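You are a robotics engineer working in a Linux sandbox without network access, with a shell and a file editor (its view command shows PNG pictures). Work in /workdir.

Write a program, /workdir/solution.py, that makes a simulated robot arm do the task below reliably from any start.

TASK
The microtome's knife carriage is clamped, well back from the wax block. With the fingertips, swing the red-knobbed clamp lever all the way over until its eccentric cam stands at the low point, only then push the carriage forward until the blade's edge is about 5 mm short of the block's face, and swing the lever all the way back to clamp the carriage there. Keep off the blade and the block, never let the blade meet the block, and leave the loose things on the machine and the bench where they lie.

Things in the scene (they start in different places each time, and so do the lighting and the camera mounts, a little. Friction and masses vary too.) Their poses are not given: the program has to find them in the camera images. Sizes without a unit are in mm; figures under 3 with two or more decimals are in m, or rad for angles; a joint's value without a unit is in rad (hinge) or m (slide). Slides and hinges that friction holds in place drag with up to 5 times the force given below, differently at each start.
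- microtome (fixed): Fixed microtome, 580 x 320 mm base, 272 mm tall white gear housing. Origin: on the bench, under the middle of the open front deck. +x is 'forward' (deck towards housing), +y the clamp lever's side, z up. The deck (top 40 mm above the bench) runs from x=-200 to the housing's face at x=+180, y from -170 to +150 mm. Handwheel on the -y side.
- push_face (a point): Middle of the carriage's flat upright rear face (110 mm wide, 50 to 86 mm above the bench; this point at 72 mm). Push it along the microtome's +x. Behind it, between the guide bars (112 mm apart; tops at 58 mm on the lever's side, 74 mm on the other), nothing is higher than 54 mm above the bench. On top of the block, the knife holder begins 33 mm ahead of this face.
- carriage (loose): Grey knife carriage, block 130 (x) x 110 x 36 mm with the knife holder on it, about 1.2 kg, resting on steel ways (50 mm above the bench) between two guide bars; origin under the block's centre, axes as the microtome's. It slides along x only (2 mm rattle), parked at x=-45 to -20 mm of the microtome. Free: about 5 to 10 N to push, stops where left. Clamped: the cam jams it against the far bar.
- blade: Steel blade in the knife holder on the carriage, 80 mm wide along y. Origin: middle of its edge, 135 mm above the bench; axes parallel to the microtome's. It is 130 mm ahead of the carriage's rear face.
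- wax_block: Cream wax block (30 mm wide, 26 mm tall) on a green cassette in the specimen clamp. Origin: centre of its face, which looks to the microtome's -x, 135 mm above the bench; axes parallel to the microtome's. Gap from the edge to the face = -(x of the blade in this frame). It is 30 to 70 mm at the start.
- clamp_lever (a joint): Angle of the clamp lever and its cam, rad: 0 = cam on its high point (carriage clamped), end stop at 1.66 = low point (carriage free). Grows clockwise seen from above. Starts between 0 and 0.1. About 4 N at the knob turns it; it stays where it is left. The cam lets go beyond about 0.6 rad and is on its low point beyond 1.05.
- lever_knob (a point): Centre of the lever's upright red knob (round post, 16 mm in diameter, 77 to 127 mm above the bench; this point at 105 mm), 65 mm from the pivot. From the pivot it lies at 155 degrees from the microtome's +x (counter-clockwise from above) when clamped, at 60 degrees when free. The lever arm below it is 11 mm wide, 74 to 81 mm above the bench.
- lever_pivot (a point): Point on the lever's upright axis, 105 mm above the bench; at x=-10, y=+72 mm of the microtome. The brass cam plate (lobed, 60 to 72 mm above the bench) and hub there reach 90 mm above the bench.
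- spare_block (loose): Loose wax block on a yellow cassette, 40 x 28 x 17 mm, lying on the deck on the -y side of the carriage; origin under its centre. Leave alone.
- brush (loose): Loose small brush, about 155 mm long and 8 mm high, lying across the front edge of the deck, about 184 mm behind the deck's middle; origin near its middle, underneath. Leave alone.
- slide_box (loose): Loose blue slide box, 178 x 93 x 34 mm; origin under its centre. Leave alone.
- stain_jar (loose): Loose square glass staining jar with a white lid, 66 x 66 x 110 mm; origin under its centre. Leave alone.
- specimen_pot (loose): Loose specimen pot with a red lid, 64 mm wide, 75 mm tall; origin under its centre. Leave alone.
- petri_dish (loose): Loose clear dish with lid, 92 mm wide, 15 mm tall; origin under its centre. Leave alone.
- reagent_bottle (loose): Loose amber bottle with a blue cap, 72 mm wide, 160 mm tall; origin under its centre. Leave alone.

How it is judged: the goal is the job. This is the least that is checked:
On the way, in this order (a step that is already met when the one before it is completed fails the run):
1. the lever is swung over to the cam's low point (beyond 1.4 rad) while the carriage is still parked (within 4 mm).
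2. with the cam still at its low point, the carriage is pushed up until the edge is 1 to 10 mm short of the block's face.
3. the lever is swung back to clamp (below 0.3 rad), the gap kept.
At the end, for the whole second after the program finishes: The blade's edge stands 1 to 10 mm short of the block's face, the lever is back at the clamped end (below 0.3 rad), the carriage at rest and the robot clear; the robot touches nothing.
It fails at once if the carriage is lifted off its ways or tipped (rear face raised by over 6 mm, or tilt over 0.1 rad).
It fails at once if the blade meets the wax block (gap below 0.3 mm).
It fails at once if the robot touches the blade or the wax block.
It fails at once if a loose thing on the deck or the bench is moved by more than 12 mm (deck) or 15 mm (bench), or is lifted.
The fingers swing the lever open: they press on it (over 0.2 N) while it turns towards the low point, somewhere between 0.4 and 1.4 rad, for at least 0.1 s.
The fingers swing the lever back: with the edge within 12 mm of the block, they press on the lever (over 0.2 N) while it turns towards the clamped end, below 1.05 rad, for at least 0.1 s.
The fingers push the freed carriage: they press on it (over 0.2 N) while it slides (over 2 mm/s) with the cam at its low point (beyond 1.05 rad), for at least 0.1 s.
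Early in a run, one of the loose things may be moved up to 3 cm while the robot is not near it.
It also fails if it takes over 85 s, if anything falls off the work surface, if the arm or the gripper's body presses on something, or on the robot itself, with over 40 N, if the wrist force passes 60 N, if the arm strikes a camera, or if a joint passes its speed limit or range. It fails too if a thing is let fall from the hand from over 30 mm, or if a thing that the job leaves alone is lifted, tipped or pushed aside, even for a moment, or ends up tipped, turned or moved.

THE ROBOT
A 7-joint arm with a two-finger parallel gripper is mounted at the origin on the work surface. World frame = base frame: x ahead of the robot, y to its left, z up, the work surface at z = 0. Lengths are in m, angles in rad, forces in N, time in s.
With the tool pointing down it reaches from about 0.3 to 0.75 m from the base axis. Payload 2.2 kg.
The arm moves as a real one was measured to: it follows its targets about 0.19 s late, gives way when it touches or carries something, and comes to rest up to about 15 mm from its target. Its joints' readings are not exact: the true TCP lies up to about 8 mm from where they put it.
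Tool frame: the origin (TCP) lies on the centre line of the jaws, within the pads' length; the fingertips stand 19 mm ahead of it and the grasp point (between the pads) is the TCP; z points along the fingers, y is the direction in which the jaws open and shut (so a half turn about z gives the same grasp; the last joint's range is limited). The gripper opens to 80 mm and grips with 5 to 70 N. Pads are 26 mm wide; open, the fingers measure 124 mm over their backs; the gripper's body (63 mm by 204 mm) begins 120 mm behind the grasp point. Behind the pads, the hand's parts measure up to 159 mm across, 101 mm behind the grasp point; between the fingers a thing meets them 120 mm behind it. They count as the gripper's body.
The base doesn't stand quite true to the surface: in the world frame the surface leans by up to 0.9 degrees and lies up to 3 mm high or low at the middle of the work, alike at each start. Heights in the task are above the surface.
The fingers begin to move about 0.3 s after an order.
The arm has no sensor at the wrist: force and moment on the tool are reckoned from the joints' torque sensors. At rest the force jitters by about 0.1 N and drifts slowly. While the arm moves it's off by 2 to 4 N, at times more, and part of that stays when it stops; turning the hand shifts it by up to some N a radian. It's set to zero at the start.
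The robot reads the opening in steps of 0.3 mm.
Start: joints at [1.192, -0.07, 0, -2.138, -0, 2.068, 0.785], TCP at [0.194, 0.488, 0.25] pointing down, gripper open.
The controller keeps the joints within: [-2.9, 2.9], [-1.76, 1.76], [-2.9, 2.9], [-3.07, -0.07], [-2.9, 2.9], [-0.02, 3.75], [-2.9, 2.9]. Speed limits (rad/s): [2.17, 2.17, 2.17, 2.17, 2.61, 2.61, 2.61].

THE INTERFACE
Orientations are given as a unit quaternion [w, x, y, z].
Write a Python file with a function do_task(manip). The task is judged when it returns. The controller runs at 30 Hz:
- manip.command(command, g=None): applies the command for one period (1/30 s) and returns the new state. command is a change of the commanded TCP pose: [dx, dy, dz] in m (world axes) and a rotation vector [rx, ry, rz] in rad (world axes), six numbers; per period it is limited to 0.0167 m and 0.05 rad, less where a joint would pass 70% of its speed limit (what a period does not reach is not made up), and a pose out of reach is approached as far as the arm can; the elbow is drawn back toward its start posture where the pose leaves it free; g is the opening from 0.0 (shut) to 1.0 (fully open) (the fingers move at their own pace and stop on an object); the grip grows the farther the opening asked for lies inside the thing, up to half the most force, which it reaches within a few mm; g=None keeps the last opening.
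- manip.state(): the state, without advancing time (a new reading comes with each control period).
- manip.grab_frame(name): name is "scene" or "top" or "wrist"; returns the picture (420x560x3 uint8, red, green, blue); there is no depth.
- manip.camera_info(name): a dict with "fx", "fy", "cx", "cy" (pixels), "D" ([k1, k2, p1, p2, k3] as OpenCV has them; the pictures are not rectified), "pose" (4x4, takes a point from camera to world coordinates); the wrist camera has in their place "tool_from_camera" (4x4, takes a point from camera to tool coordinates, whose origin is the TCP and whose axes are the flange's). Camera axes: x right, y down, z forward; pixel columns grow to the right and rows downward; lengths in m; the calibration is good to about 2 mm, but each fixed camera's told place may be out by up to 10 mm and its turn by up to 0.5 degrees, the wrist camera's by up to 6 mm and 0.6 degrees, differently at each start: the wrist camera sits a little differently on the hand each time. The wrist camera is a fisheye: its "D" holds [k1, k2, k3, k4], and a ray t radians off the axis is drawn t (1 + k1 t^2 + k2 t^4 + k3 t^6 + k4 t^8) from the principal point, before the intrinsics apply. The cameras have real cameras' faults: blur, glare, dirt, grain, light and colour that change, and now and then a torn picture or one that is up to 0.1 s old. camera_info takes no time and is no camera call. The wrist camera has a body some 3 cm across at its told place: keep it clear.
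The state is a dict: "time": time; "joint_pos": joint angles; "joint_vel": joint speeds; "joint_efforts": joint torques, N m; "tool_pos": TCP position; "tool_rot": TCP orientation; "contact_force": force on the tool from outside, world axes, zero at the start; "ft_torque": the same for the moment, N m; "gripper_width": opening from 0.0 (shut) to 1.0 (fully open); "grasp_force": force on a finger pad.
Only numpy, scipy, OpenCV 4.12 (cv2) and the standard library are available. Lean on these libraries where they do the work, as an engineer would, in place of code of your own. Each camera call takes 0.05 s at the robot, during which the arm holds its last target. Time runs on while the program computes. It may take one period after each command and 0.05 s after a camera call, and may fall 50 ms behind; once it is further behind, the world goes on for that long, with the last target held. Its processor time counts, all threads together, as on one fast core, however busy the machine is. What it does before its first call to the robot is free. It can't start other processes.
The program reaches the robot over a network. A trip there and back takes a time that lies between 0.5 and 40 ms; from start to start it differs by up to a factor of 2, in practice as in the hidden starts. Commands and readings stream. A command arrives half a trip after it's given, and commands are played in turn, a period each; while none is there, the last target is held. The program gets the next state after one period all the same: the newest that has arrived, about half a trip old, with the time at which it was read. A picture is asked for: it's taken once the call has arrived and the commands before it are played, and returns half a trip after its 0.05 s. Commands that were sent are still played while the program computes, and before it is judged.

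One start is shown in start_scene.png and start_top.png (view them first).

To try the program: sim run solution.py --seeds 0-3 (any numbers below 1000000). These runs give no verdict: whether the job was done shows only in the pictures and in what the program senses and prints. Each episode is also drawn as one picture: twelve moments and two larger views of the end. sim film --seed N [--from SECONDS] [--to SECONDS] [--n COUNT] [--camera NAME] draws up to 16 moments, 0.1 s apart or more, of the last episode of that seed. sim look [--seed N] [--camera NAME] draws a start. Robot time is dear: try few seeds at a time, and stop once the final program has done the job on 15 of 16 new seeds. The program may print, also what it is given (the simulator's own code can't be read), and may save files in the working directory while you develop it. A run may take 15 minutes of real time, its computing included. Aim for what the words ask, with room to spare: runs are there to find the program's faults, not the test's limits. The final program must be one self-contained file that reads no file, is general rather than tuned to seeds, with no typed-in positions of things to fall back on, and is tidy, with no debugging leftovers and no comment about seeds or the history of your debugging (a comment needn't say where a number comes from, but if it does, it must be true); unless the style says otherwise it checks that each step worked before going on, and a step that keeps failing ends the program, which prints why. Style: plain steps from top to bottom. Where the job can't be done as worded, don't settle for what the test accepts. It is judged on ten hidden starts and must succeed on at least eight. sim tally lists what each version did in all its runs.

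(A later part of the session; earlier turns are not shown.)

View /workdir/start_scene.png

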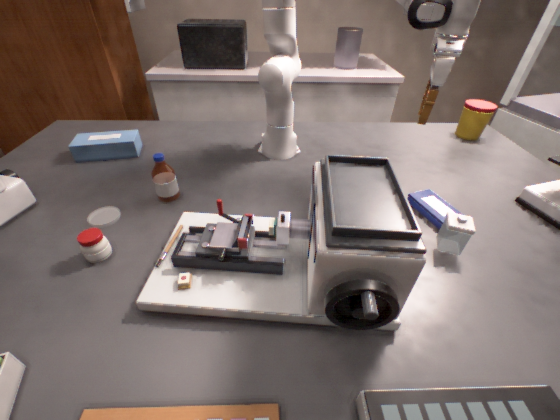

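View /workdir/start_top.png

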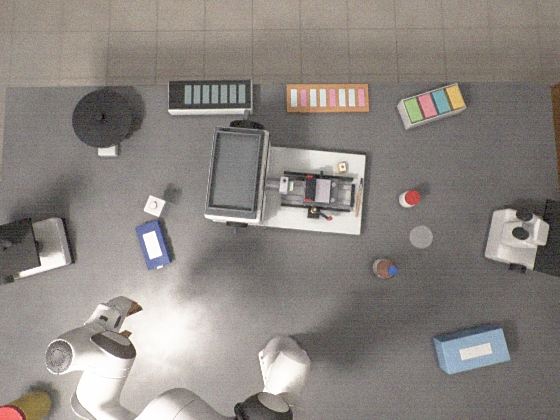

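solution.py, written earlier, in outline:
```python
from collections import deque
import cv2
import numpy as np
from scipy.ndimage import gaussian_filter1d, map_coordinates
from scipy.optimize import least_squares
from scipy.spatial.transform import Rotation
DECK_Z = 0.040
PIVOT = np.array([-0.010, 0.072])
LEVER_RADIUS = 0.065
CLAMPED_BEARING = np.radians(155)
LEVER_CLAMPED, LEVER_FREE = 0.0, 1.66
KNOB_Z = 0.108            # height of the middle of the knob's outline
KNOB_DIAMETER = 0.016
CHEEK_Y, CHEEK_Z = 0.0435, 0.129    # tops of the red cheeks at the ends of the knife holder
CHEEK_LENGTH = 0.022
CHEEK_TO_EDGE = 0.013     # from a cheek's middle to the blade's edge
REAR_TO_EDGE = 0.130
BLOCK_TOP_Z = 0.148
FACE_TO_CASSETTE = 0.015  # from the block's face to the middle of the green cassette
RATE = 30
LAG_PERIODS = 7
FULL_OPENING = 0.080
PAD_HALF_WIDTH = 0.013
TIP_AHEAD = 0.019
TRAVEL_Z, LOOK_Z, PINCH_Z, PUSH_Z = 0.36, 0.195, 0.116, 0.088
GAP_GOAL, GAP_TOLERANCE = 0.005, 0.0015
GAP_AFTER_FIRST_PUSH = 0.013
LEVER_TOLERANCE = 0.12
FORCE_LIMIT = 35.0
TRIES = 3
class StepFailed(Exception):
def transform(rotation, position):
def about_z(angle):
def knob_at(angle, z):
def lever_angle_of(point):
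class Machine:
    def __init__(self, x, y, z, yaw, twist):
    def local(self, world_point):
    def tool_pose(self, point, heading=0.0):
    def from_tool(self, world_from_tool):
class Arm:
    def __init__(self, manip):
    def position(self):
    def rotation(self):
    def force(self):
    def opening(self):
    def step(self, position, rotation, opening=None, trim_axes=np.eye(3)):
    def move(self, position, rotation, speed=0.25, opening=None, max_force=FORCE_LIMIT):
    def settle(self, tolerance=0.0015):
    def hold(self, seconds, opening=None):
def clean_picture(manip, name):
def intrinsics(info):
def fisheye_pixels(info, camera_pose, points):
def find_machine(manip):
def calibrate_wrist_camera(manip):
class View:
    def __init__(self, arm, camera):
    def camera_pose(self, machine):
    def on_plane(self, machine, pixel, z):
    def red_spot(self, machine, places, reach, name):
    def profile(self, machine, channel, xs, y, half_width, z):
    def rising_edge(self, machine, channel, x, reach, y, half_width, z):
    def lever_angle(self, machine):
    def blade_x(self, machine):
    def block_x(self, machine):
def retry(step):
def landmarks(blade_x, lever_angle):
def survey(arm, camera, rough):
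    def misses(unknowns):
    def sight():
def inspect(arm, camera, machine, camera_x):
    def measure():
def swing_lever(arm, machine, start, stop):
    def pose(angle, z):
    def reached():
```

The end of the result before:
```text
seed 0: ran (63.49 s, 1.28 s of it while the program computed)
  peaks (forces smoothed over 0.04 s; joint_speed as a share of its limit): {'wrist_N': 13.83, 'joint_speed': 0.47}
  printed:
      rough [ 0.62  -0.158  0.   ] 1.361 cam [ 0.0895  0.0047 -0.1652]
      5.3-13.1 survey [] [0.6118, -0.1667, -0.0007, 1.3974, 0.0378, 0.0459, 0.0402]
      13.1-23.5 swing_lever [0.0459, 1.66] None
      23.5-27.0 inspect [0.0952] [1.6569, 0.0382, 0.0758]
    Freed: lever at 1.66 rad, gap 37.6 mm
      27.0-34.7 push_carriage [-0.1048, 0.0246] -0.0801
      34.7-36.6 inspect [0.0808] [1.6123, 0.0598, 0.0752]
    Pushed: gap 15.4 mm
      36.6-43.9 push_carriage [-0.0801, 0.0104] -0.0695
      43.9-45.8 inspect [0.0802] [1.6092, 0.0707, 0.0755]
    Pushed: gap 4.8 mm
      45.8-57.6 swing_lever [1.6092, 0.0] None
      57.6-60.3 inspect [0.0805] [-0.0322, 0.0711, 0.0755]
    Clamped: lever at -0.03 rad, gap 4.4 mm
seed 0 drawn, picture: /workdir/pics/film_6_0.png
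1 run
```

View /workdir/pics/film_6_0.png

```bash
cd /workdir; cat > tr.py <<'E'
import sys,pickle
from solution import *
np.set_printoptions(precision=1,suppress=True,linewidth=200)
L=pickle.load(open(f'd/r_{sys.argv[1]}.pkl','rb')); M=Machine(*L['M'])
for tg,se,q,s in L['log'][::6]:
    if float(sys.argv[2])<s['time']<float(sys.argv[3]):
        p=M.local(s['tool_pos']); r=Rotation.from_quat(np.roll(s['tool_rot'],-1))
        print('%.1f'%s['time'],p*1000,'cmd',(M.local(se)-p)*1000,'ang %.2f r %.1f'%(lever_angle_of(p),1000*np.linalg.norm(p[:2]-PIVOT)),'Ft',r.inv().apply(s['contact_force']),'w %.1f %.1f'%(s['gripper_width']*80,s['grasp_force']))
E
python3 tr.py 0 13 58
cat > sh.py <<'E'
import sys,pickle
from solution import *
class FA:
    def __init__(s,I,st): s.I=I; s.manip=s; s.position=st['tool_pos']; s.rotation=Rotation.from_quat(np.roll(st['tool_rot'],-1))
    def grab_frame(s,n): return s.I
    def settle(s,*a): pass
    hold=settle
def tile(I,st,L):
    M=Machine(*L['M']); v=View(FA(I,st),L['cam']); b,f=v.blade_x(M),v.block_x(M); px=.00025
    x0=f-.045; X,Y=np.meshgrid(x0+np.arange(280)*px,.055-np.arange(440)*px)
    R=cv2.remap(I,fisheye_pixels(L['cam'],v.camera_pose(M),np.stack([X,Y,X*0+.135],-1)),None,cv2.INTER_CUBIC)
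    R=np.clip(R*(250/np.percentile(R,99.5)),0,255).astype(np.uint8)
    for x in (b,f):
        u=int(round((x-x0)/px)); cv2.line(R,(u,120),(u,180),(0,0,255),1)
    return R
if __name__=='__main__':
    T=[]
    for k in sys.argv[1:]:
        L=pickle.load(open(f'd/r_{k}.pkl','rb'))
        for n,I,st in L['frames'][-(4 if len(sys.argv)<3 else 1):]:
            R=tile(I,st,L); cv2.putText(R,k,(200,25),0,.7,(255,255,0),2); T.append(R)
    while len(T)%6: T.append(T[0]*0)
    cv2.imwrite('m.png',np.vstack([np.hstack(T[k:k+6]) for k in range(0,len(T),6)])[...,::-1])
E
python3 sh.py 0
```

View /workdir/m.png

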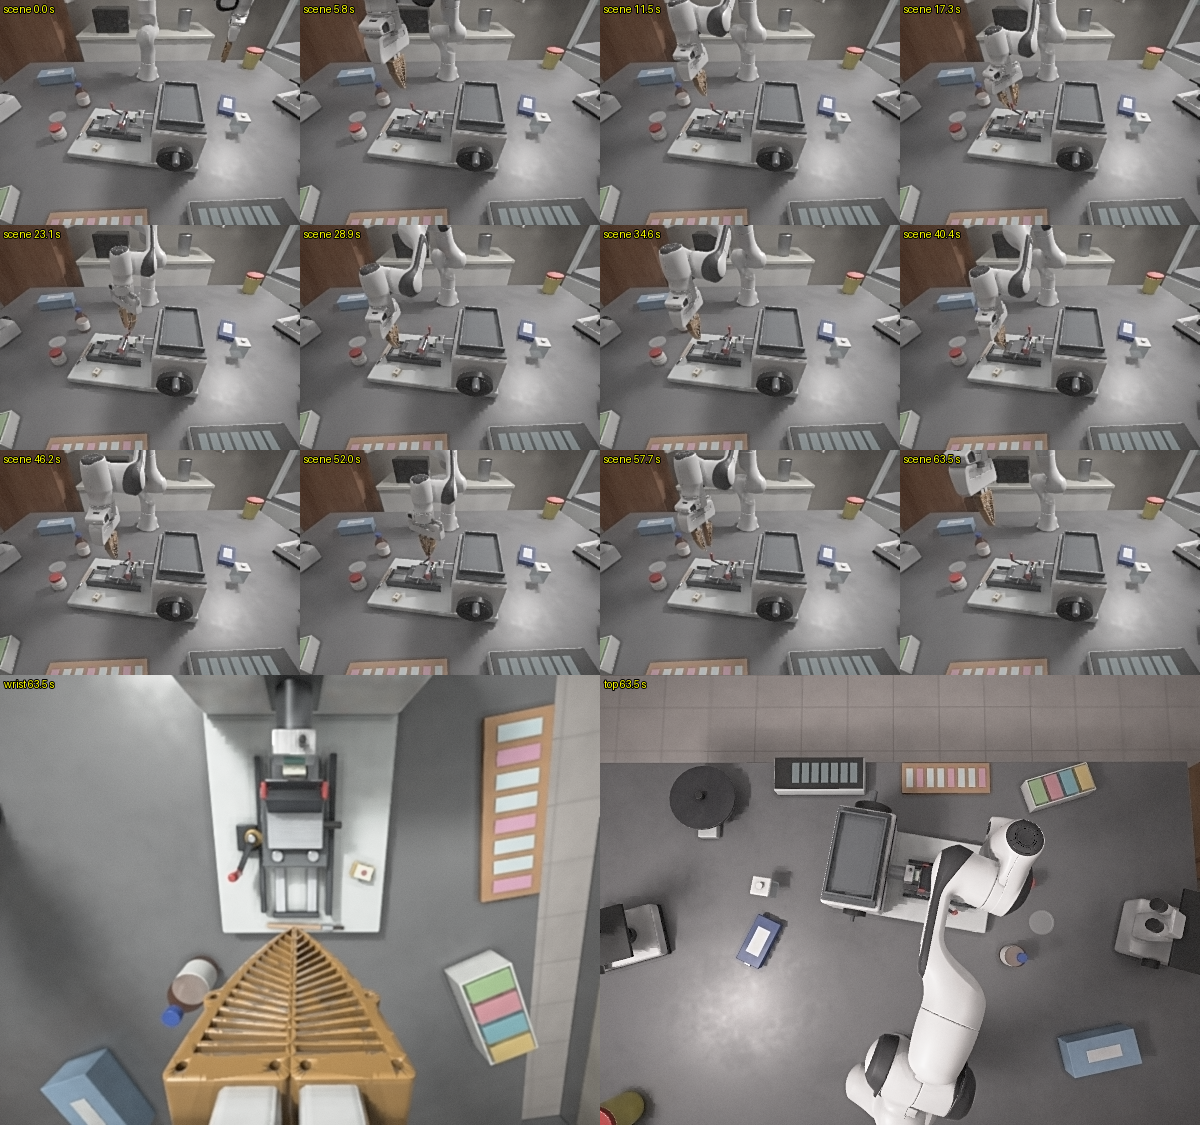

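```text
13.2 [-92.4  67.3 195.9] cmd [-5.3 -1.1  0.7] ang -0.49 r 82.6 Ft [ 0.7 -1.4 -0.1] w 0.5 0.0
13.4 [-92.5  67.5 195.7] cmd [ 5.6 13.8 -6.1] ang -0.49 r 82.6 Ft [ 0.8 -2.3 -0.6] w 0.5 0.0
13.6 [-87.6  74.2 187.2] cmd [13.3 24.3 -4.9] ang -0.41 r 77.7 Ft [-1.9  0.8  0.5] w 13.7 0.0
13.8 [-76.   87.9 176.2] cmd [ 6.7 18.2  6.2] ang -0.20 r 67.8 Ft [-0.2  0.4  0.3] w 33.5 0.0
14.0 [-68.3  98.3 176.3] cmd [ 0.7 11.5  8.2] ang -0.01 r 63.9 Ft [1.1 0.2 0.5] w 39.8 0.0
14.2 [-66.6 103.5 180.3] cmd [-1.1  6.8  4.9] ang 0.07 r 64.8 Ft [ 0.2  0.2 -0.1] w 40.0 0.0
14.4 [-66.1 105.3 181.9] cmd [-2.1  4.1  2.8] ang 0.10 r 65.2 Ft [0.  1.  0.2] w 40.0 0.0
14.6 [-66.  105.4 181.8] cmd [-2.9  2.6  2.2] ang 0.10 r 65.2 Ft [-0.1  1.   0.2] w 40.0 0.0
14.8 [-65.9 105.1 181.9] cmd [-3.6  1.6  1.3] ang 0.10 r 65.0 Ft [-0.   1.   0.3] w 40.0 0.0
15.0 [-66.  104.7 182. ] cmd [-4.3  0.8  0.4] ang 0.09 r 64.8 Ft [0.  1.  0.3] w 40.0 0.0
15.2 [-66.  104.4 182.1] cmd [-4.9  0.1 -0.6] ang 0.09 r 64.7 Ft [-0.3  0.9 -0. ] w 40.0 0.0
15.4 [-66.2 104.1 182.2] cmd [-5.4 -0.5 -7.6] ang 0.08 r 64.7 Ft [-0.4  0.8  0.1] w 40.0 0.0
15.6 [-66.8 103.2 178. ] cmd [ -5.2  -0.3 -20.7] ang 0.07 r 64.9 Ft [ 0.7  1.6 -0.6] w 40.0 0.0
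15.8 [-67.7 102.9 162.2] cmd [ -4.5  -0.4 -26.5] ang 0.06 r 65.4 Ft [-0.3  0.1 -0.7] w 40.0 0.0
16.0 [-68.1 102.9 139.6] cmd [ -3.9  -0.7 -21.3] ang 0.05 r 65.9 Ft [ 0.9  1.3 -0.4] w 40.0 0.0
16.2 [-68.3 102.9 120.4] cmd [-3.6 -1.  -8.3] ang 0.05 r 65.9 Ft [ 0.5  0.5 -0.9] w 40.0 0.0
16.4 [-68.1 102.4 112.1] cmd [-3.4 -0.7  1.2] ang 0.05 r 65.6 Ft [-0.1  0.3 -0.1] w 40.0 0.0
16.6 [-67.8 102.1 111.8] cmd [-3.6 -0.5  3.2] ang 0.04 r 65.2 Ft [ 0.4  0.3 -0.1] w 40.0 0.0
16.8 [-67.6 102.1 111.8] cmd [-3.8 -0.4  4.9] ang 0.04 r 64.9 Ft [ 0.4  0.4 -0. ] w 40.0 0.0
17.0 [-67.5 102.  111.8] cmd [-3.9 -0.3  6.7] ang 0.05 r 64.9 Ft [ 0.3  0.6 -0.1] w 40.0 0.0
17.2 [-67.5 102.  111.9] cmd [-3.9 -0.2  8.3] ang 0.04 r 64.8 Ft [ 0.2  0.6 -0.2] w 40.0 0.0
17.4 [-67.6 101.6 113. ] cmd [-3.9  0.3  8.8] ang 0.04 r 64.7 Ft [-0.3  1.   0.4] w 40.0 0.0
17.6 [-67.7 100.9 114.7] cmd [-3.7  1.3  8.1] ang 0.03 r 64.5 Ft [-0.9  0.6  1.8] w 40.0 0.0
17.8 [-67.8 100.5 115.8] cmd [-3.6  2.1  7.2] ang 0.02 r 64.5 Ft [-0.4 -0.2  1.4] w 40.0 0.0
18.0 [-67.9 100.3 116.2] cmd [-3.5  2.2  6.8] ang 0.02 r 64.4 Ft [-0.2  0.3  1.2] w 40.0 0.0
18.2 [-67.9 100.3 116.2] cmd [-3.5  2.2  6.8] ang 0.02 r 64.4 Ft [-0.3  0.3  1.3] w 26.9 0.0
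18.4 [-67. 102. 116.] cmd [-4.4  0.6  7. ] ang 0.05 r 64.4 Ft [-0.5 -0.9  2.7] w 12.9 34.9
18.6 [-67.  101.9 116. ] cmd [-4.4  0.6  7. ] ang 0.05 r 64.4 Ft [-0.7 -0.8  2.3] w 12.9 34.9
18.8 [-67.  102.  115.9] cmd [-2.8  3.5  7. ] ang 0.05 r 64.4 Ft [-0.6 -1.   1.9] w 12.9 34.9
19.0 [-67.  102.1 115.9] cmd [0.4 8.3 7.1] ang 0.05 r 64.4 Ft [-0.2  1.9  1.4] w 12.9 35.0
19.2 [-66.5 102.7 116. ] cmd [ 5.1 15.   7. ] ang 0.06 r 64.3 Ft [1.3 3.6 2.4] w 12.9 35.0
19.4 [-65.8 103.4 116. ] cmd [ 9.8 21.6  7. ] ang 0.08 r 64.1 Ft [0.8 7.5 4.1] w 12.9 34.9
19.6 [-64.1 106.  115.9] cmd [14.3 25.7  7. ] ang 0.13 r 63.9 Ft [2.2 9.7 3.8] w 12.9 35.0
19.8 [-61.3 110.  115.9] cmd [18.8 27.4  7.1] ang 0.20 r 63.9 Ft [ 1.3 11.7  4.9] w 12.9 35.0
20.0 [-56.5 115.9 115.9] cmd [22.8 25.6  7.1] ang 0.32 r 64.0 Ft [ 1.1 11.2  4.1] w 12.9 35.0
20.2 [-49.4 122.4 116. ] cmd [25.6 21.1  7. ] ang 0.47 r 63.9 Ft [ 0.4 12.   4.7] w 12.9 35.0
20.4 [-41.3 127.7 116.1] cmd [27.7 16.1  6.9] ang 0.62 r 63.9 Ft [ 1.3 12.9  3.7] w 12.9 35.0
20.6 [-32.4 131.9 116.2] cmd [28.9 10.8  6.8] ang 0.78 r 64.0 Ft [ 0.6 12.   3.1] w 12.9 35.0
20.8 [-22.9 134.8 116.3] cmd [29.2  5.4  6.7] ang 0.93 r 64.1 Ft [-0.1 12.5 -0. ] w 12.9 35.0
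21.0 [-12.8 136.2 116.5] cmd [28.3 -0.1  6.5] ang 1.09 r 64.3 Ft [ 0.3 11.6 -0.2] w 12.9 35.0
21.2 [ -2.1 136.2 116.6] cmd [26.1 -5.4  6.4] ang 1.26 r 64.7 Ft [ 1.7 12.3 -2.1] w 12.9 35.0
21.4 [  8.3 134.8 116.8] cmd [ 22.5 -10.1   6.1] ang 1.42 r 65.4 Ft [ 9.7 10.   6.7] w 12.9 35.0
21.6 [ 17.5 131.7 117. ] cmd [ 16.2 -11.7   6. ] ang 1.57 r 65.7 Ft [8.3 9.7 4.5] w 12.9 35.0
21.8 [ 25.  128.1 117.1] cmd [  9.9 -11.1   5.9] ang 1.69 r 66.1 Ft [8.  6.8 1.8] w 12.9 35.0
22.0 [ 26.4 126.9 117.1] cmd [-4.1  0.9  7. ] ang 1.72 r 65.9 Ft [5.7 2.6 0.4] w 12.9 35.0
22.2 [ 26.4 126.9 117.1] cmd [-4.1  0.9  7. ] ang 1.72 r 65.9 Ft [7.1 3.5 0.6] w 14.7 3.1
22.4 [ 23.7 127.1 117.1] cmd [-1.4  0.7  7. ] ang 1.68 r 64.6 Ft [8.3 3.  0.4] w 32.7 0.0
22.6 [ 22.7 127.2 117.1] cmd [-0.5  0.6  7. ] ang 1.67 r 64.2 Ft [8.5 3.1 0.5] w 39.8 0.0
22.8 [ 22.7 127.2 117.1] cmd [ 0.4  0.8 15.1] ang 1.67 r 64.2 Ft [8.6 3.  0.4] w 40.0 0.0
23.0 [ 22.7 126.5 121.3] cmd [ 0.8  1.9 37. ] ang 1.68 r 63.5 Ft [9.5 4.5 1.4] w 40.0 0.0
23.2 [ 23.2 125.1 143.7] cmd [ 0.3  4.1 45.9] ang 1.69 r 62.6 Ft [7.8 3.5 0.8] w 40.0 0.0
23.4 [ 23.1 124.5 177.4] cmd [ 0.3  6.  29.5] ang 1.70 r 62.1 Ft [ 8.1  3.9 -0.1] w 40.0 0.0
23.6 [ 23.1 126.1 199.8] cmd [0.2 4.4 7.1] ang 1.68 r 63.5 Ft [8.7 5.1 0.2] w 40.0 0.0
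23.8 [ 23.4 127.1 202.7] cmd [-0.7 -0.5  1.3] ang 1.68 r 64.4 Ft [8.7 4.5 1.1] w 38.3 0.0
24.0 [ 23.4 127.2 202.2] cmd [-2.1 -9.  -1.4] ang 1.68 r 64.5 Ft [8.4 4.  1.3] w 20.3 0.0
24.2 [ 22.7 124.8 199.7] cmd [ -3.2 -19.8  -1.6] ang 1.69 r 62.1 Ft [7.6 4.4 0.3] w 2.0 0.0
24.4 [ 20.9 113.8 198. ] cmd [ -3.7 -25.4  -1.5] ang 1.77 r 52.0 Ft [ 5.3  5.4 -0.4] w 0.5 0.0
24.6 [ 19.   97.2 196.5] cmd [ -4.  -25.7  -1. ] ang 1.99 r 38.4 Ft [ 3.9  4.1 -0.1] w 0.5 0.0
24.8 [ 17.7  78.5 194.9] cmd [ -5.1 -22.7   0.2] ang 2.48 r 28.4 Ft [3.6 4.5 0.4] w 0.5 0.0
25.0 [ 16.4  61.7 193.9] cmd [ -6.4 -20.    1.5] ang -3.21 r 28.3 Ft [2.4 3.7 1. ] w 0.5 0.0
25.2 [ 13.5  47.2 194.1] cmd [ -6.1 -18.3   1.8] ang -2.76 r 34.2 Ft [0.7 2.7 0.4] w 0.5 0.0
25.4 [ 10.8  34.  194.6] cmd [ -5.4 -16.6   1.6] ang -2.51 r 43.3 Ft [ 1.   0.8 -0.4] w 0.5 0.0
25.6 [  9.6  22.2 194.8] cmd [ -5.8 -14.4   1.4] ang -2.38 r 53.5 Ft [-0.  -0.  -0.1] w 0.5 0.0
25.8 [  8.9  12.1 194.7] cmd [ -6.6 -11.4   1.6] ang -2.31 r 62.8 Ft [ 0.3 -1.  -0.3] w 0.5 0.0
26.0 [  8.    4.2 194.5] cmd [-7.  -7.5  2.1] ang -2.27 r 70.1 Ft [ 0.9 -1.4 -1.2] w 0.5 0.0
26.2 [  6.7  -0.7 194.2] cmd [-6.4 -3.1  2.6] ang -2.23 r 74.6 Ft [-0.2 -2.3  0.6] w 0.5 0.0
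26.4 [  6.2  -2.5 194.2] cmd [-6.2 -0.4  3. ] ang -2.22 r 76.2 Ft [-0.7 -2.9  0.5] w 0.5 0.0
26.6 [  6.2  -2.5 194.3] cmd [-6.3 -0.   3. ] ang -2.22 r 76.2 Ft [-0.7 -3.1  0.7] w 0.5 0.0
27.1 [  6.2  -2.5 194.2] cmd [-11.5   0.5   2.5] ang -2.22 r 76.2 Ft [-0.8 -3.   0.8] w 0.5 0.0
27.3 [  1.8  -2.1 194.2] cmd [-42.9   1.1  -1.5] ang -2.17 r 75.0 Ft [ 1.8 -1.4  0.7] w 0.5 0.0
27.5 [-31.    0.9 192. ] cmd [-60.   -1.4  -5.6] ang -1.72 r 74.2 Ft [ 1.8 -2.6 -0.7] w 0.5 0.0
27.7 [-85.9   4.4 186.7] cmd [-36.8  -6.   -5. ] ang -1.16 r 101.6 Ft [ 0.1 -2.1  0.3] w 0.5 0.0
27.9 [-123.     4.8  180.4] cmd [ 0.3 -8.4 -2.6] ang -0.97 r 131.5 Ft [-0.4 -2.7 -0. ] w 0.5 0.0
28.1 [-124.7    1.5  175.5] cmd [  5.8  -6.5 -10.8] ang -0.99 r 134.7 Ft [-0.1 -2.1 -0.4] w 0.5 0.0
28.3 [-118.6    1.4  165.9] cmd [  1.8  -7.  -22.7] ang -1.01 r 129.5 Ft [ 0.3 -2.5 -0.7] w 0.5 0.0
28.5 [-116.9   -2.   147.7] cmd [  0.5  -3.7 -30. ] ang -1.04 r 130.1 Ft [ 0.6 -1.5  0.2] w 0.5 0.0
28.7 [-117.3   -3.6  121.3] cmd [  1.   -0.8 -25.1] ang -1.05 r 131.3 Ft [ 1.2 -1.  -0.6] w 0.5 0.0
28.9 [-117.1   -2.9   97.3] cmd [  1.   -0.2 -11.7] ang -1.05 r 130.7 Ft [ 0.4 -2.8  0.6] w 0.5 0.0
29.1 [-116.9   -1.9   85.2] cmd [ 0.9 -0.1  0.8] ang -1.04 r 129.9 Ft [ 0.1 -2.   0.5] w 0.5 0.0
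29.3 [-116.9   -1.9   84.3] cmd [0.9 0.6 3.2] ang -1.04 r 129.9 Ft [-0.4 -1.9 -0.3] w 0.5 0.0
29.5 [-116.9   -1.9   84.3] cmd [0.9 1.5 4.8] ang -1.04 r 130.0 Ft [-0.4 -1.9 -0.2] w 0.5 0.0
29.7 [-116.9   -1.9   84.3] cmd [1.  2.3 6.3] ang -1.04 r 130.0 Ft [-0.5 -1.8 -0.1] w 0.5 0.0
29.9 [-117.    -2.1   84.7] cmd [1.1 3.2 7.5] ang -1.04 r 130.1 Ft [-0.1 -1.9 -0.1] w 0.5 0.0
30.1 [-117.1   -2.6   86.2] cmd [1.3 4.7 7.1] ang -1.04 r 130.5 Ft [-0.3 -1.9  0.1] w 0.5 0.0
30.3 [-117.3   -3.2   87.7] cmd [1.6 6.5 6.1] ang -1.05 r 131.0 Ft [ 0.4 -1.9  0. ] w 0.5 0.0
30.5 [-117.1   -2.7   88.3] cmd [2.6 7.4 5.5] ang -1.05 r 130.6 Ft [ 0.1 -1.2  0.2] w 0.5 0.0
30.7 [-116.5   -1.1   88.2] cmd [7.9 6.6 5.5] ang -1.04 r 129.1 Ft [-0.2 -1.3 -0.2] w 0.5 0.0
30.9 [-112.2    0.6   88.1] cmd [9.7 5.1 5.5] ang -1.05 r 124.7 Ft [-0.3 -1.4 -0.8] w 0.5 0.0
31.1 [-105.9    1.    88.2] cmd [9.4 4.3 5.3] ang -1.07 r 119.3 Ft [-0.8 -1.7 -0. ] w 0.5 0.0
31.3 [-101.1    0.9   88.3] cmd [10.4  4.   5.1] ang -1.10 r 115.6 Ft [-2.3 -1.5  0.6] w 0.5 1.0
31.5 [-100.     0.9   88.3] cmd [14.6  3.6  5. ] ang -1.10 r 114.7 Ft [-3.5 -2.   0.2] w 0.5 1.5
31.7 [-95.3   0.9  88.4] cmd [14.6  3.3  4.8] ang -1.13 r 111.0 Ft [-3.4 -2.6 -0.5] w 0.5 1.5
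31.9 [-89.6   0.8  88.4] cmd [12.2  3.   4.6] ang -1.17 r 106.8 Ft [-3.1 -2.1 -0.6] w 0.5 1.4
32.1 [-86.1   0.8  88.5] cmd [10.7  2.7  4.3] ang -1.19 r 104.2 Ft [-2.7 -2.4 -0.8] w 0.5 1.4
32.3 [-84.5   0.8  88.5] cmd [10.5  2.4  4.1] ang -1.20 r 103.1 Ft [-3.2 -2.7 -0.8] w 0.5 1.5
32.5 [-83.5   0.7  88.5] cmd [10.5  2.1  3.9] ang -1.21 r 102.4 Ft [-2.9 -2.9 -0.7] w 0.5 1.5
32.7 [-82.5   0.6  88.4] cmd [10.3  2.   3.8] ang -1.21 r 101.8 Ft [-3.8 -2.8 -0.8] w 0.5 1.5
32.9 [-81.6   0.5  88.3] cmd [10.   1.9  3.7] ang -1.22 r 101.2 Ft [-3.5 -3.7 -1.3] w 0.5 1.5
33.1 [-81.    0.4  88.3] cmd [9.9 1.8 3.6] ang -1.23 r 100.8 Ft [-3.5 -3.9 -1.6] w 0.5 1.5
33.3 [-80.4   0.3  88.2] cmd [8.1 1.7 3.6] ang -1.23 r 100.5 Ft [-3.5 -3.6 -1.5] w 0.5 1.5
33.5 [-80.2   0.2  88.2] cmd [-2.2  1.7  3.5] ang -1.23 r 100.4 Ft [-2.1 -3.  -1.2] w 0.5 1.0
33.7 [-81.    0.2  88.3] cmd [-11.5   1.7   3.4] ang -1.23 r 101.0 Ft [ 0.2 -2.  -0.4] w 0.5 0.0
33.9 [-87.7   1.6  88.3] cmd [-6.5  0.2  3.3] ang -1.17 r 104.8 Ft [ 0.3 -2.1 -0.8] w 0.5 0.0
34.1 [-92.    2.6  88.3] cmd [-3.9 -1.6 13.4] ang -1.14 r 107.4 Ft [-0.1 -1.8 -0.2] w 0.5 0.0
34.3 [-92.7   0.   92.9] cmd [-4.5  0.1 42.5] ang -1.15 r 109.6 Ft [-0.1 -1.7  1. ] w 0.5 0.0
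34.5 [-94.4  -4.8 120.6] cmd [-3.7  5.9 57.1] ang -1.17 r 114.1 Ft [ 0.2 -2.4  1.2] w 0.5 0.0
34.7 [-95.7  -5.5 166.1] cmd [-2.6  8.9 38.4] ang -1.17 r 115.6 Ft [ 1.6 -1.8 -1. ] w 0.5 0.0
34.9 [-95.8  -2.7 199.5] cmd [10.4  8.   6.6] ang -1.15 r 113.8 Ft [-0.2 -1.4 -0.3] w 0.5 0.0
35.1 [-88.8  -2.1 204.6] cmd [51.1  8.2 -2.2] ang -1.19 r 108.2 Ft [-1.7 -1.6  0.3] w 0.5 0.0
35.3 [-45.   -3.  197.5] cmd [38.  10.2  2. ] ang -1.57 r 82.7 Ft [-1.4 -1.9 -0.2] w 0.5 0.0
35.5 [ -2.   -0.8 194.2] cmd [-3.5  9.   5.1] ang -2.12 r 73.3 Ft [ 1.5 -2.   0.1] w 0.5 0.0
35.7 [  0.4   2.  195. ] cmd [-10.    6.    4.5] ang -2.15 r 70.8 Ft [ 0.1 -1.4  0.5] w 0.5 0.0
35.9 [ -5.7   2.9 195.6] cmd [-6.7  4.   3.7] ang -2.07 r 69.2 Ft [-0.1 -3.4 -0.2] w 0.5 0.0
36.1 [ -8.8   3.2 195.6] cmd [-4.2  2.5  3.5] ang -2.02 r 68.8 Ft [ 0.3 -2.1 -1.3] w 0.5 0.0
36.3 [ -9.2   3.1 195.7] cmd [-3.7  1.6  3.2] ang -2.02 r 68.9 Ft [ 0.5 -2.  -1.2] w 0.5 0.0
36.7 [ -9.5   3.1 195.7] cmd [-4.3  1.4  3. ] ang -2.01 r 68.9 Ft [ 0.6 -2.2 -1.1] w 0.5 0.0
36.9 [-11.3   3.1 195.7] cmd [-38.4   0.1  -3.9] ang -1.99 r 68.9 Ft [ 2.4 -1.7 -1.1] w 0.5 0.0
37.1 [-40.    5.2 193.9] cmd [-52.9  -3.5 -10.8] ang -1.59 r 73.2 Ft [ 1.8 -1.7 -1.2] w 0.5 0.0
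37.3 [-88.9  10.7 184.4] cmd [ -9.7 -12.2  -7.1] ang -1.10 r 99.9 Ft [-1.7 -2.2  0.5] w 0.5 0.0
37.5 [-101.6    8.8  176.4] cmd [  5.6 -14.8 -13.2] ang -1.04 r 111.3 Ft [-0.6 -1.5 -0.9] w 0.5 0.0
37.7 [-96.4   3.3 164.5] cmd [  3.6 -12.  -22.9] ang -1.11 r 110.4 Ft [-0.6 -3.1 -1.1] w 0.5 0.0
37.9 [-93.   -1.8 144.8] cmd [  1.3  -7.4 -27.6] ang -1.16 r 111.0 Ft [ 0.3 -2.3 -1. ] w 0.5 0.0
38.1 [-93.   -5.5 120.5] cmd [  1.6  -2.2 -24. ] ang -1.19 r 113.6 Ft [ 0.1 -2.1  0.3] w 0.5 0.0
38.3 [-93.2  -5.9  98. ] cmd [  2.2   0.7 -12. ] ang -1.19 r 114.0 Ft [ 0.4 -0.4  0.5] w 0.5 0.0
38.5 [-92.9  -4.3  85.6] cmd [2.3 1.3 0.5] ang -1.18 r 112.6 Ft [ 0.2 -1.5  0.3] w 0.5 0.0
38.7 [-92.8  -3.7  84.2] cmd [2.5 2.4 3.4] ang -1.18 r 112.2 Ft [ 0.7 -1.4 -0.2] w 0.5 0.0
38.9 [-92.8  -3.8  84.2] cmd [2.8 4.  5. ] ang -1.18 r 112.3 Ft [ 0.5 -1.4 -0.1] w 0.5 0.0
39.1 [-92.8  -3.8  84.2] cmd [3.1 5.6 6.6] ang -1.18 r 112.2 Ft [ 0.7 -1.4 -0.1] w 0.5 0.0
39.3 [-92.6  -3.   85. ] cmd [3.1 6.3 7.3] ang -1.17 r 111.6 Ft [ 0.4 -1.4  0.2] w 0.5 0.0
39.5 [-92.3  -1.8  86.6] cmd [3.  6.2 6.6] ang -1.17 r 110.6 Ft [ 0.6 -1.5  0.4] w 0.5 0.0
39.7 [-92.   -0.7  87.9] cmd [2.8 5.6 5.6] ang -1.16 r 109.6 Ft [ 1.1 -1.8 -0.2] w 0.5 0.0
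39.9 [-91.8   0.3  88.4] cmd [3.5 4.8 5.1] ang -1.16 r 108.8 Ft [ 1.3 -1.5 -0.1] w 0.5 0.0
40.1 [-90.9   0.7  88.3] cmd [8.2 4.2 5. ] ang -1.16 r 107.8 Ft [ 0.6 -1.8  0.5] w 0.5 0.0
40.3 [-86.2   0.5  88. ] cmd [8.6 4.1 5.3] ang -1.19 r 104.5 Ft [-0.1 -2.  -0.3] w 0.5 0.0
40.5 [-81.    0.2  87.9] cmd [7.1 4.2 5.4] ang -1.23 r 101.0 Ft [ 0.6 -2.2 -0.3] w 0.5 0.0
40.7 [-79.7   0.2  87.9] cmd [8.5 4.2 5.4] ang -1.24 r 100.1 Ft [-1.  -2.2 -0.3] w 0.5 0.9
40.9 [-79.6   0.2  87.9] cmd [11.   4.1  5.5] ang -1.24 r 100.0 Ft [-1.5 -2.7 -0.2] w 0.5 1.3
41.1 [-78.1   0.2  87.9] cmd [12.   4.   5.5] ang -1.25 r 99.0 Ft [-1.8 -2.8 -0.2] w 0.5 1.4
41.3 [-75.2   0.2  87.9] cmd [10.9  3.9  5.5] ang -1.27 r 97.0 Ft [-2.2 -2.   0.2] w 0.5 1.3
41.5 [-72.9   0.1  88. ] cmd [9.8 3.9 5.5] ang -1.29 r 95.5 Ft [-1.8 -2.   0.5] w 0.5 1.3
41.7 [-71.9   0.1  88. ] cmd [9.5 3.8 5.5] ang -1.30 r 94.8 Ft [-1.7 -2.4  0.7] w 0.5 1.3
41.9 [-71.3   0.1  88. ] cmd [9.5 3.8 5.5] ang -1.30 r 94.5 Ft [-1.9 -2.3  0.6] w 0.5 1.4
42.1 [-70.8   0.1  88. ] cmd [9.6 3.7 5.5] ang -1.30 r 94.2 Ft [-2.2 -2.   0.9] w 0.5 1.4
42.3 [-70.2   0.1  88. ] cmd [9.6 3.7 5.5] ang -1.31 r 93.8 Ft [-2.4 -2.1  1. ] w 0.5 1.4
42.5 [-69.6   0.1  88. ] cmd [4.6 3.6 5.4] ang -1.32 r 93.4 Ft [-2.6 -2.   0.7] w 0.5 1.4
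42.7 [-69.7   0.1  88. ] cmd [-4.6  3.6  5.4] ang -1.31 r 93.4 Ft [-0.7 -1.6  0.6] w 0.5 0.5
42.9 [-71.6   0.5  88. ] cmd [-10.5   3.1   5.4] ang -1.30 r 94.4 Ft [ 1.2 -1.4  0. ] w 0.5 0.0
43.1 [-78.8   2.1  88. ] cmd [-3.8  1.5  5.8] ang -1.23 r 98.1 Ft [ 0.2 -2.1 -0.3] w 0.5 0.0
43.3 [-80.7   2.3  88.4] cmd [-3.9  0.2 24.4] ang -1.21 r 99.3 Ft [ 1.  -1.7  0.4] w 0.5 0.0
43.5 [-81.8  -1.3 100.7] cmd [-4.4  3.4 50.7] ang -1.23 r 102.7 Ft [ 0.9 -2.5  2.1] w 0.5 0.0
43.7 [-83.8  -3.7 137.1] cmd [-3.5  6.8 53.3] ang -1.23 r 105.7 Ft [ 0.5 -2.5  0.5] w 0.5 0.0
43.9 [-85.   -3.1 181.3] cmd [-2.5  7.8 25.6] ang -1.22 r 106.1 Ft [-0.  -1.2  0.5] w 0.5 0.0
44.1 [-84.6  -0.7 203.8] cmd [26.6  6.3  1.2] ang -1.21 r 104.2 Ft [-1.  -2.4  0. ] w 0.5 0.0
44.3 [-65.8  -2.  202.5] cmd [51.6  8.  -1.5] ang -1.36 r 92.7 Ft [-1.4 -2.4  0.1] w 0.5 0.0
44.5 [-16.9  -2.9 195.9] cmd [10.6 10.   3.2] ang -1.91 r 75.2 Ft [ 1.7 -1.4  1. ] w 0.5 0.0
44.7 [  0.3  -0.1 194. ] cmd [-8.2  8.   5.2] ang -2.15 r 72.9 Ft [ 0.4 -2.6 -0.6] w 0.5 0.0
44.9 [ -4.    1.7 194.9] cmd [-7.3  5.9  4.7] ang -2.09 r 70.6 Ft [ 0.1 -1.8  0.2] w 0.5 0.0
45.1 [ -8.1   2.1 195.3] cmd [-4.7  4.7  4.2] ang -2.03 r 69.9 Ft [-0.2 -1.5  0.8] w 0.5 0.0
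45.3 [ -9.4   2.2 195.3] cmd [-3.5  3.6  4.1] ang -2.02 r 69.8 Ft [-0.2 -1.5  0.9] w 0.5 0.0
45.5 [ -9.6   2.3 195.3] cmd [-3.3  3.4  4.1] ang -2.01 r 69.7 Ft [-0.2 -1.7  0.8] w 0.5 0.0
45.9 [ -9.9   2.3 195.3] cmd [-2.7  3.6  3.9] ang -2.01 r 69.7 Ft [-0.1 -1.7  0.6] w 0.5 0.0
46.1 [-10.5   2.4 195.3] cmd [-0.9  6.7  3.3] ang -2.00 r 69.6 Ft [-0.1 -1.8  0.2] w 0.5 0.0
46.3 [-11.3   3.7 194.4] cmd [ 2.4 12.7  3.2] ang -1.99 r 68.3 Ft [ 0.2 -1.5  0.4] w 17.0 0.0
46.5 [-10.4   8.9 192.5] cmd [ 5.3 18.8  4.1] ang -2.00 r 63.1 Ft [-0.1 -0.9  0.7] w 36.5 0.0
46.7 [ -6.9  18.4 191.2] cmd [ 6.1 23.6  4.4] ang -2.06 r 53.6 Ft [ 0.2  0.8 -0.1] w 40.0 0.0
46.9 [ -2.8  31.7 190.5] cmd [ 6.1 26.4  3.8] ang -2.18 r 41.0 Ft [0.3 1.2 0.2] w 40.0 0.0
47.1 [  1.   47.4 189.4] cmd [ 6.1 27.2  3.2] ang -2.43 r 27.0 Ft [1.8 2.3 0.1] w 40.0 0.0
47.3 [  4.8  64.1 187.9] cmd [ 6.  26.3  2.9] ang -3.09 r 16.8 Ft [ 1.9  3.4 -0.7] w 40.0 0.0
47.5 [  8.7  80.7 186. ] cmd [ 5.3 24.1  2.9] ang 2.27 r 20.6 Ft [4.  4.3 0.3] w 40.0 0.0
47.7 [ 12.2  96.1 184.2] cmd [ 4.6 21.   3.2] ang 1.88 r 32.7 Ft [ 4.1  4.7 -0.1] w 40.0 0.0
47.9 [ 14.5 109.5 182.7] cmd [ 4.6 17.   3.4] ang 1.71 r 44.8 Ft [7.  3.6 0.3] w 40.0 0.0
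48.1 [ 16.  120.3 181.6] cmd [ 4.9 12.6  3.7] ang 1.63 r 54.9 Ft [5.9 5.2 1.3] w 40.0 0.0
48.3 [ 18.1 127.9 180.8] cmd [4.1 7.9 3.9] ang 1.60 r 62.5 Ft [ 7.7  5.3 -0.1] w 40.0 0.0
48.5 [ 20.2 131.9 180.5] cmd [2.2 3.4 4. ] ang 1.60 r 67.1 Ft [ 8.2  4.3 -0.4] w 40.0 0.0
48.7 [ 20.7 132.6 180.4] cmd [1.3 1.5 3.9] ang 1.60 r 67.9 Ft [8.2 3.9 0.1] w 40.0 0.0
48.9 [ 20.7 132.2 180.5] cmd [ 0.9  0.8 -2.5] ang 1.61 r 67.6 Ft [ 8.1  3.7 -0.1] w 40.0 0.0
49.1 [ 20.7 132.2 178. ] cmd [  0.5  -0.1 -16.7] ang 1.61 r 67.6 Ft [ 7.9  4.4 -1.2] w 40.0 0.0
49.3 [ 20.7 133.2 165.7] cmd [  0.   -2.4 -26.7] ang 1.60 r 68.5 Ft [ 7.6  4.1 -1.2] w 40.0 0.0
49.5 [ 20.6 133.2 143.7] cmd [ -0.2  -3.8 -23.7] ang 1.60 r 68.4 Ft [7.4 5.  0.6] w 40.0 0.0
49.7 [ 20.3 132.2 122.6] cmd [ -0.2  -4.  -10.3] ang 1.60 r 67.4 Ft [7.7 4.  0.1] w 40.0 0.0
49.9 [ 20.1 131.2 112. ] cmd [-0.2 -3.8  0.9] ang 1.60 r 66.4 Ft [ 8.8  5.1 -0.1] w 40.0 0.0
50.1 [ 20.  130.9 111.1] cmd [-0.3 -4.1  3.8] ang 1.61 r 66.1 Ft [ 8.7  4.8 -0.8] w 40.0 0.0
50.3 [ 20.  130.9 111.1] cmd [-0.4 -4.6  5.8] ang 1.61 r 66.1 Ft [ 8.5  4.8 -0.7] w 40.0 0.0
50.5 [ 20.  130.5 111.4] cmd [-0.5 -4.6  7.6] ang 1.61 r 65.8 Ft [ 8.2  4.7 -0.1] w 40.0 0.0
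50.7 [ 19.7 129.  112.6] cmd [-0.3 -3.2  8.2] ang 1.61 r 64.3 Ft [ 8.2  4.7 -0.2] w 40.0 0.0
50.9 [ 19.4 127.8 113.5] cmd [ 0.  -1.4  8.5] ang 1.62 r 63.1 Ft [7.8 4.7 0.4] w 40.0 0.0
51.1 [ 19.4 127.4 114. ] cmd [ 0.1 -0.   8.9] ang 1.62 r 62.7 Ft [7.8 5.1 0.8] w 40.0 0.0
51.3 [ 19.5 127.  115. ] cmd [0.2 0.9 8.3] ang 1.63 r 62.4 Ft [7.4 4.6 0.8] w 40.0 0.0
51.5 [ 19.5 126.6 115.7] cmd [0.1 1.3 7.6] ang 1.63 r 62.1 Ft [7.4 4.2 0.9] w 40.0 0.0
51.7 [ 19.5 126.6 115.8] cmd [0.1 1.3 7.5] ang 1.63 r 62.0 Ft [7.6 3.8 1. ] w 26.9 0.4
51.9 [ 23.3 125.3 116.4] cmd [-3.6  2.6  6.9] ang 1.69 r 62.8 Ft [8.7 0.4 3.7] w 12.9 35.0
52.1 [ 23.3 125.3 116.4] cmd [-3.7  2.6  6.9] ang 1.69 r 62.9 Ft [9.3 2.2 4.1] w 12.9 35.0
52.3 [ 23.3 125.3 116.4] cmd [-6.7  4.   6.9] ang 1.69 r 62.9 Ft [9.4 2.3 4.3] w 12.9 35.0
52.5 [ 23.1 125.3 116.4] cmd [-12.    6.2   6.9] ang 1.69 r 62.8 Ft [8.  1.9 2.9] w 12.9 35.0
52.7 [ 21.5 126.  116.4] cmd [-18.8   8.5   6.9] ang 1.66 r 62.5 Ft [ 5.  -0.3  0.5] w 12.9 35.0
52.9 [ 18.2 127.6 116.3] cmd [-24.3   9.1   7. ] ang 1.60 r 62.3 Ft [ 4.9 -3.4  0.3] w 12.9 35.0
53.1 [ 13.5 129.4 116.2] cmd [-28.8   8.4   7.1] ang 1.52 r 62.0 Ft [ 2.9 -4.9 -1.2] w 12.9 35.0
53.3 [  6.8 131.3 116.1] cmd [-31.4   5.7   7.2] ang 1.41 r 61.6 Ft [ 3.2 -6.1 -0.5] w 12.9 35.0
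53.5 [ -1.3 132.7 116. ] cmd [-32.5   1.8   7.3] ang 1.28 r 61.4 Ft [ 4.2 -6.  -0.3] w 12.9 35.0
53.7 [-10.  133.4 115.9] cmd [-32.6  -2.9   7.4] ang 1.14 r 61.4 Ft [ 9.6 -3.8  7.3] w 12.9 35.0
53.9 [-18.5 132.5 115.8] cmd [-32.2  -7.    7.5] ang 1.00 r 61.1 Ft [ 7.7 -4.3  4. ] w 12.9 35.0
54.1 [-27.  130.4 115.8] cmd [-31.  -11.2   7.6] ang 0.85 r 60.8 Ft [ 6.4 -5.1  1.8] w 12.9 35.0
54.3 [-35.2 127.2 115.7] cmd [-29.  -15.3   7.6] ang 0.71 r 60.7 Ft [ 4.4 -6.2  2.2] w 12.9 35.0
54.5 [-43.1 122.8 115.7] cmd [-26.3 -19.    7.7] ang 0.56 r 60.7 Ft [ 4.1 -5.2  2.6] w 12.9 35.1
54.7 [-49.3 118.4 115.6] cmd [-24.5 -23.1   7.7] ang 0.43 r 60.8 Ft [ 3.3 -7.4  2.1] w 12.9 35.1
54.9 [-53.8 114.3 115.5] cmd [-23.5 -27.6   7.8] ang 0.33 r 60.9 Ft [  2.6 -10.3   2. ] w 12.9 35.1
55.1 [-57.7 110.  115.5] cmd [-21.5 -31.    7.9] ang 0.24 r 61.0 Ft [  1.7 -10.5   1.6] w 13.2 35.2
55.3 [-61.1 105.4 115.4] cmd [-18.3 -32.1   7.9] ang 0.14 r 61.1 Ft [  1.7 -11.6   0.8] w 13.2 35.3
55.5 [-64.1 100.6 115.5] cmd [-14.3 -30.8   7.9] ang 0.05 r 61.2 Ft [  0.5 -10.3   0.3] w 13.2 35.3
55.7 [-65.8  96.6 115.4] cmd [-11.6 -29.7   7.9] ang -0.02 r 61.0 Ft [ -1.9 -11.6   0.3] w 13.2 35.2
55.9 [-65.4  96.4 115.4] cmd [-12.7 -32.1   8. ] ang -0.02 r 60.5 Ft [  0.4 -13.7   0.1] w 13.2 35.2
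56.1 [-65.4  96.4 115.4] cmd [-0.1 -1.9  7.3] ang -0.02 r 60.5 Ft [  0.1 -14.7   0.5] w 13.2 35.2
56.3 [-65.3  96.5 115.3] cmd [-0.2 -2.   7.4] ang -0.02 r 60.5 Ft [ -0.6 -13.1  -0.3] w 13.2 35.3
56.5 [-66.   91.7 116.4] cmd [0.5 2.8 6.3] ang -0.10 r 59.3 Ft [-0.1 -1.3  1.3] w 26.6 0.7
56.7 [-67.5  85.2 120.2] cmd [2.  9.3 2.5] ang -0.21 r 59.0 Ft [ 0.6 -2.8  1. ] w 39.5 0.8
56.9 [-67.5  85.1 120.3] cmd [ 2.2 11.5  4.2] ang -0.21 r 59.0 Ft [ 0.4 -2.6  0.7] w 40.0 0.6
57.1 [-67.6  84.9 120.4] cmd [ 1.1 13.9 22.2] ang -0.22 r 59.0 Ft [ 0.5 -3.4  1.3] w 40.0 0.9
57.3 [-67.7  84.5 125. ] cmd [-1.1 15.1 48.5] ang -0.22 r 59.1 Ft [-0.  -4.5  3.7] w 40.0 1.4
57.5 [-70.2  81.9 152.8] cmd [-1.2 18.1 50. ] ang -0.27 r 61.0 Ft [ 0.5 -1.   1.7] w 40.0 0.0
57.7 [-75.6  75.1 193.5] cmd [ 5.7 26.6 17.3] ang -0.39 r 65.6 Ft [ 0.4  0.4 -0.4] w 40.0 0.0
57.9 [-75.6  76.4 208.3] cmd [27.8  1.1 -1.2] ang -0.37 r 65.7 Ft [-0.2 -1.2  0.2] w 40.0 0.0
```

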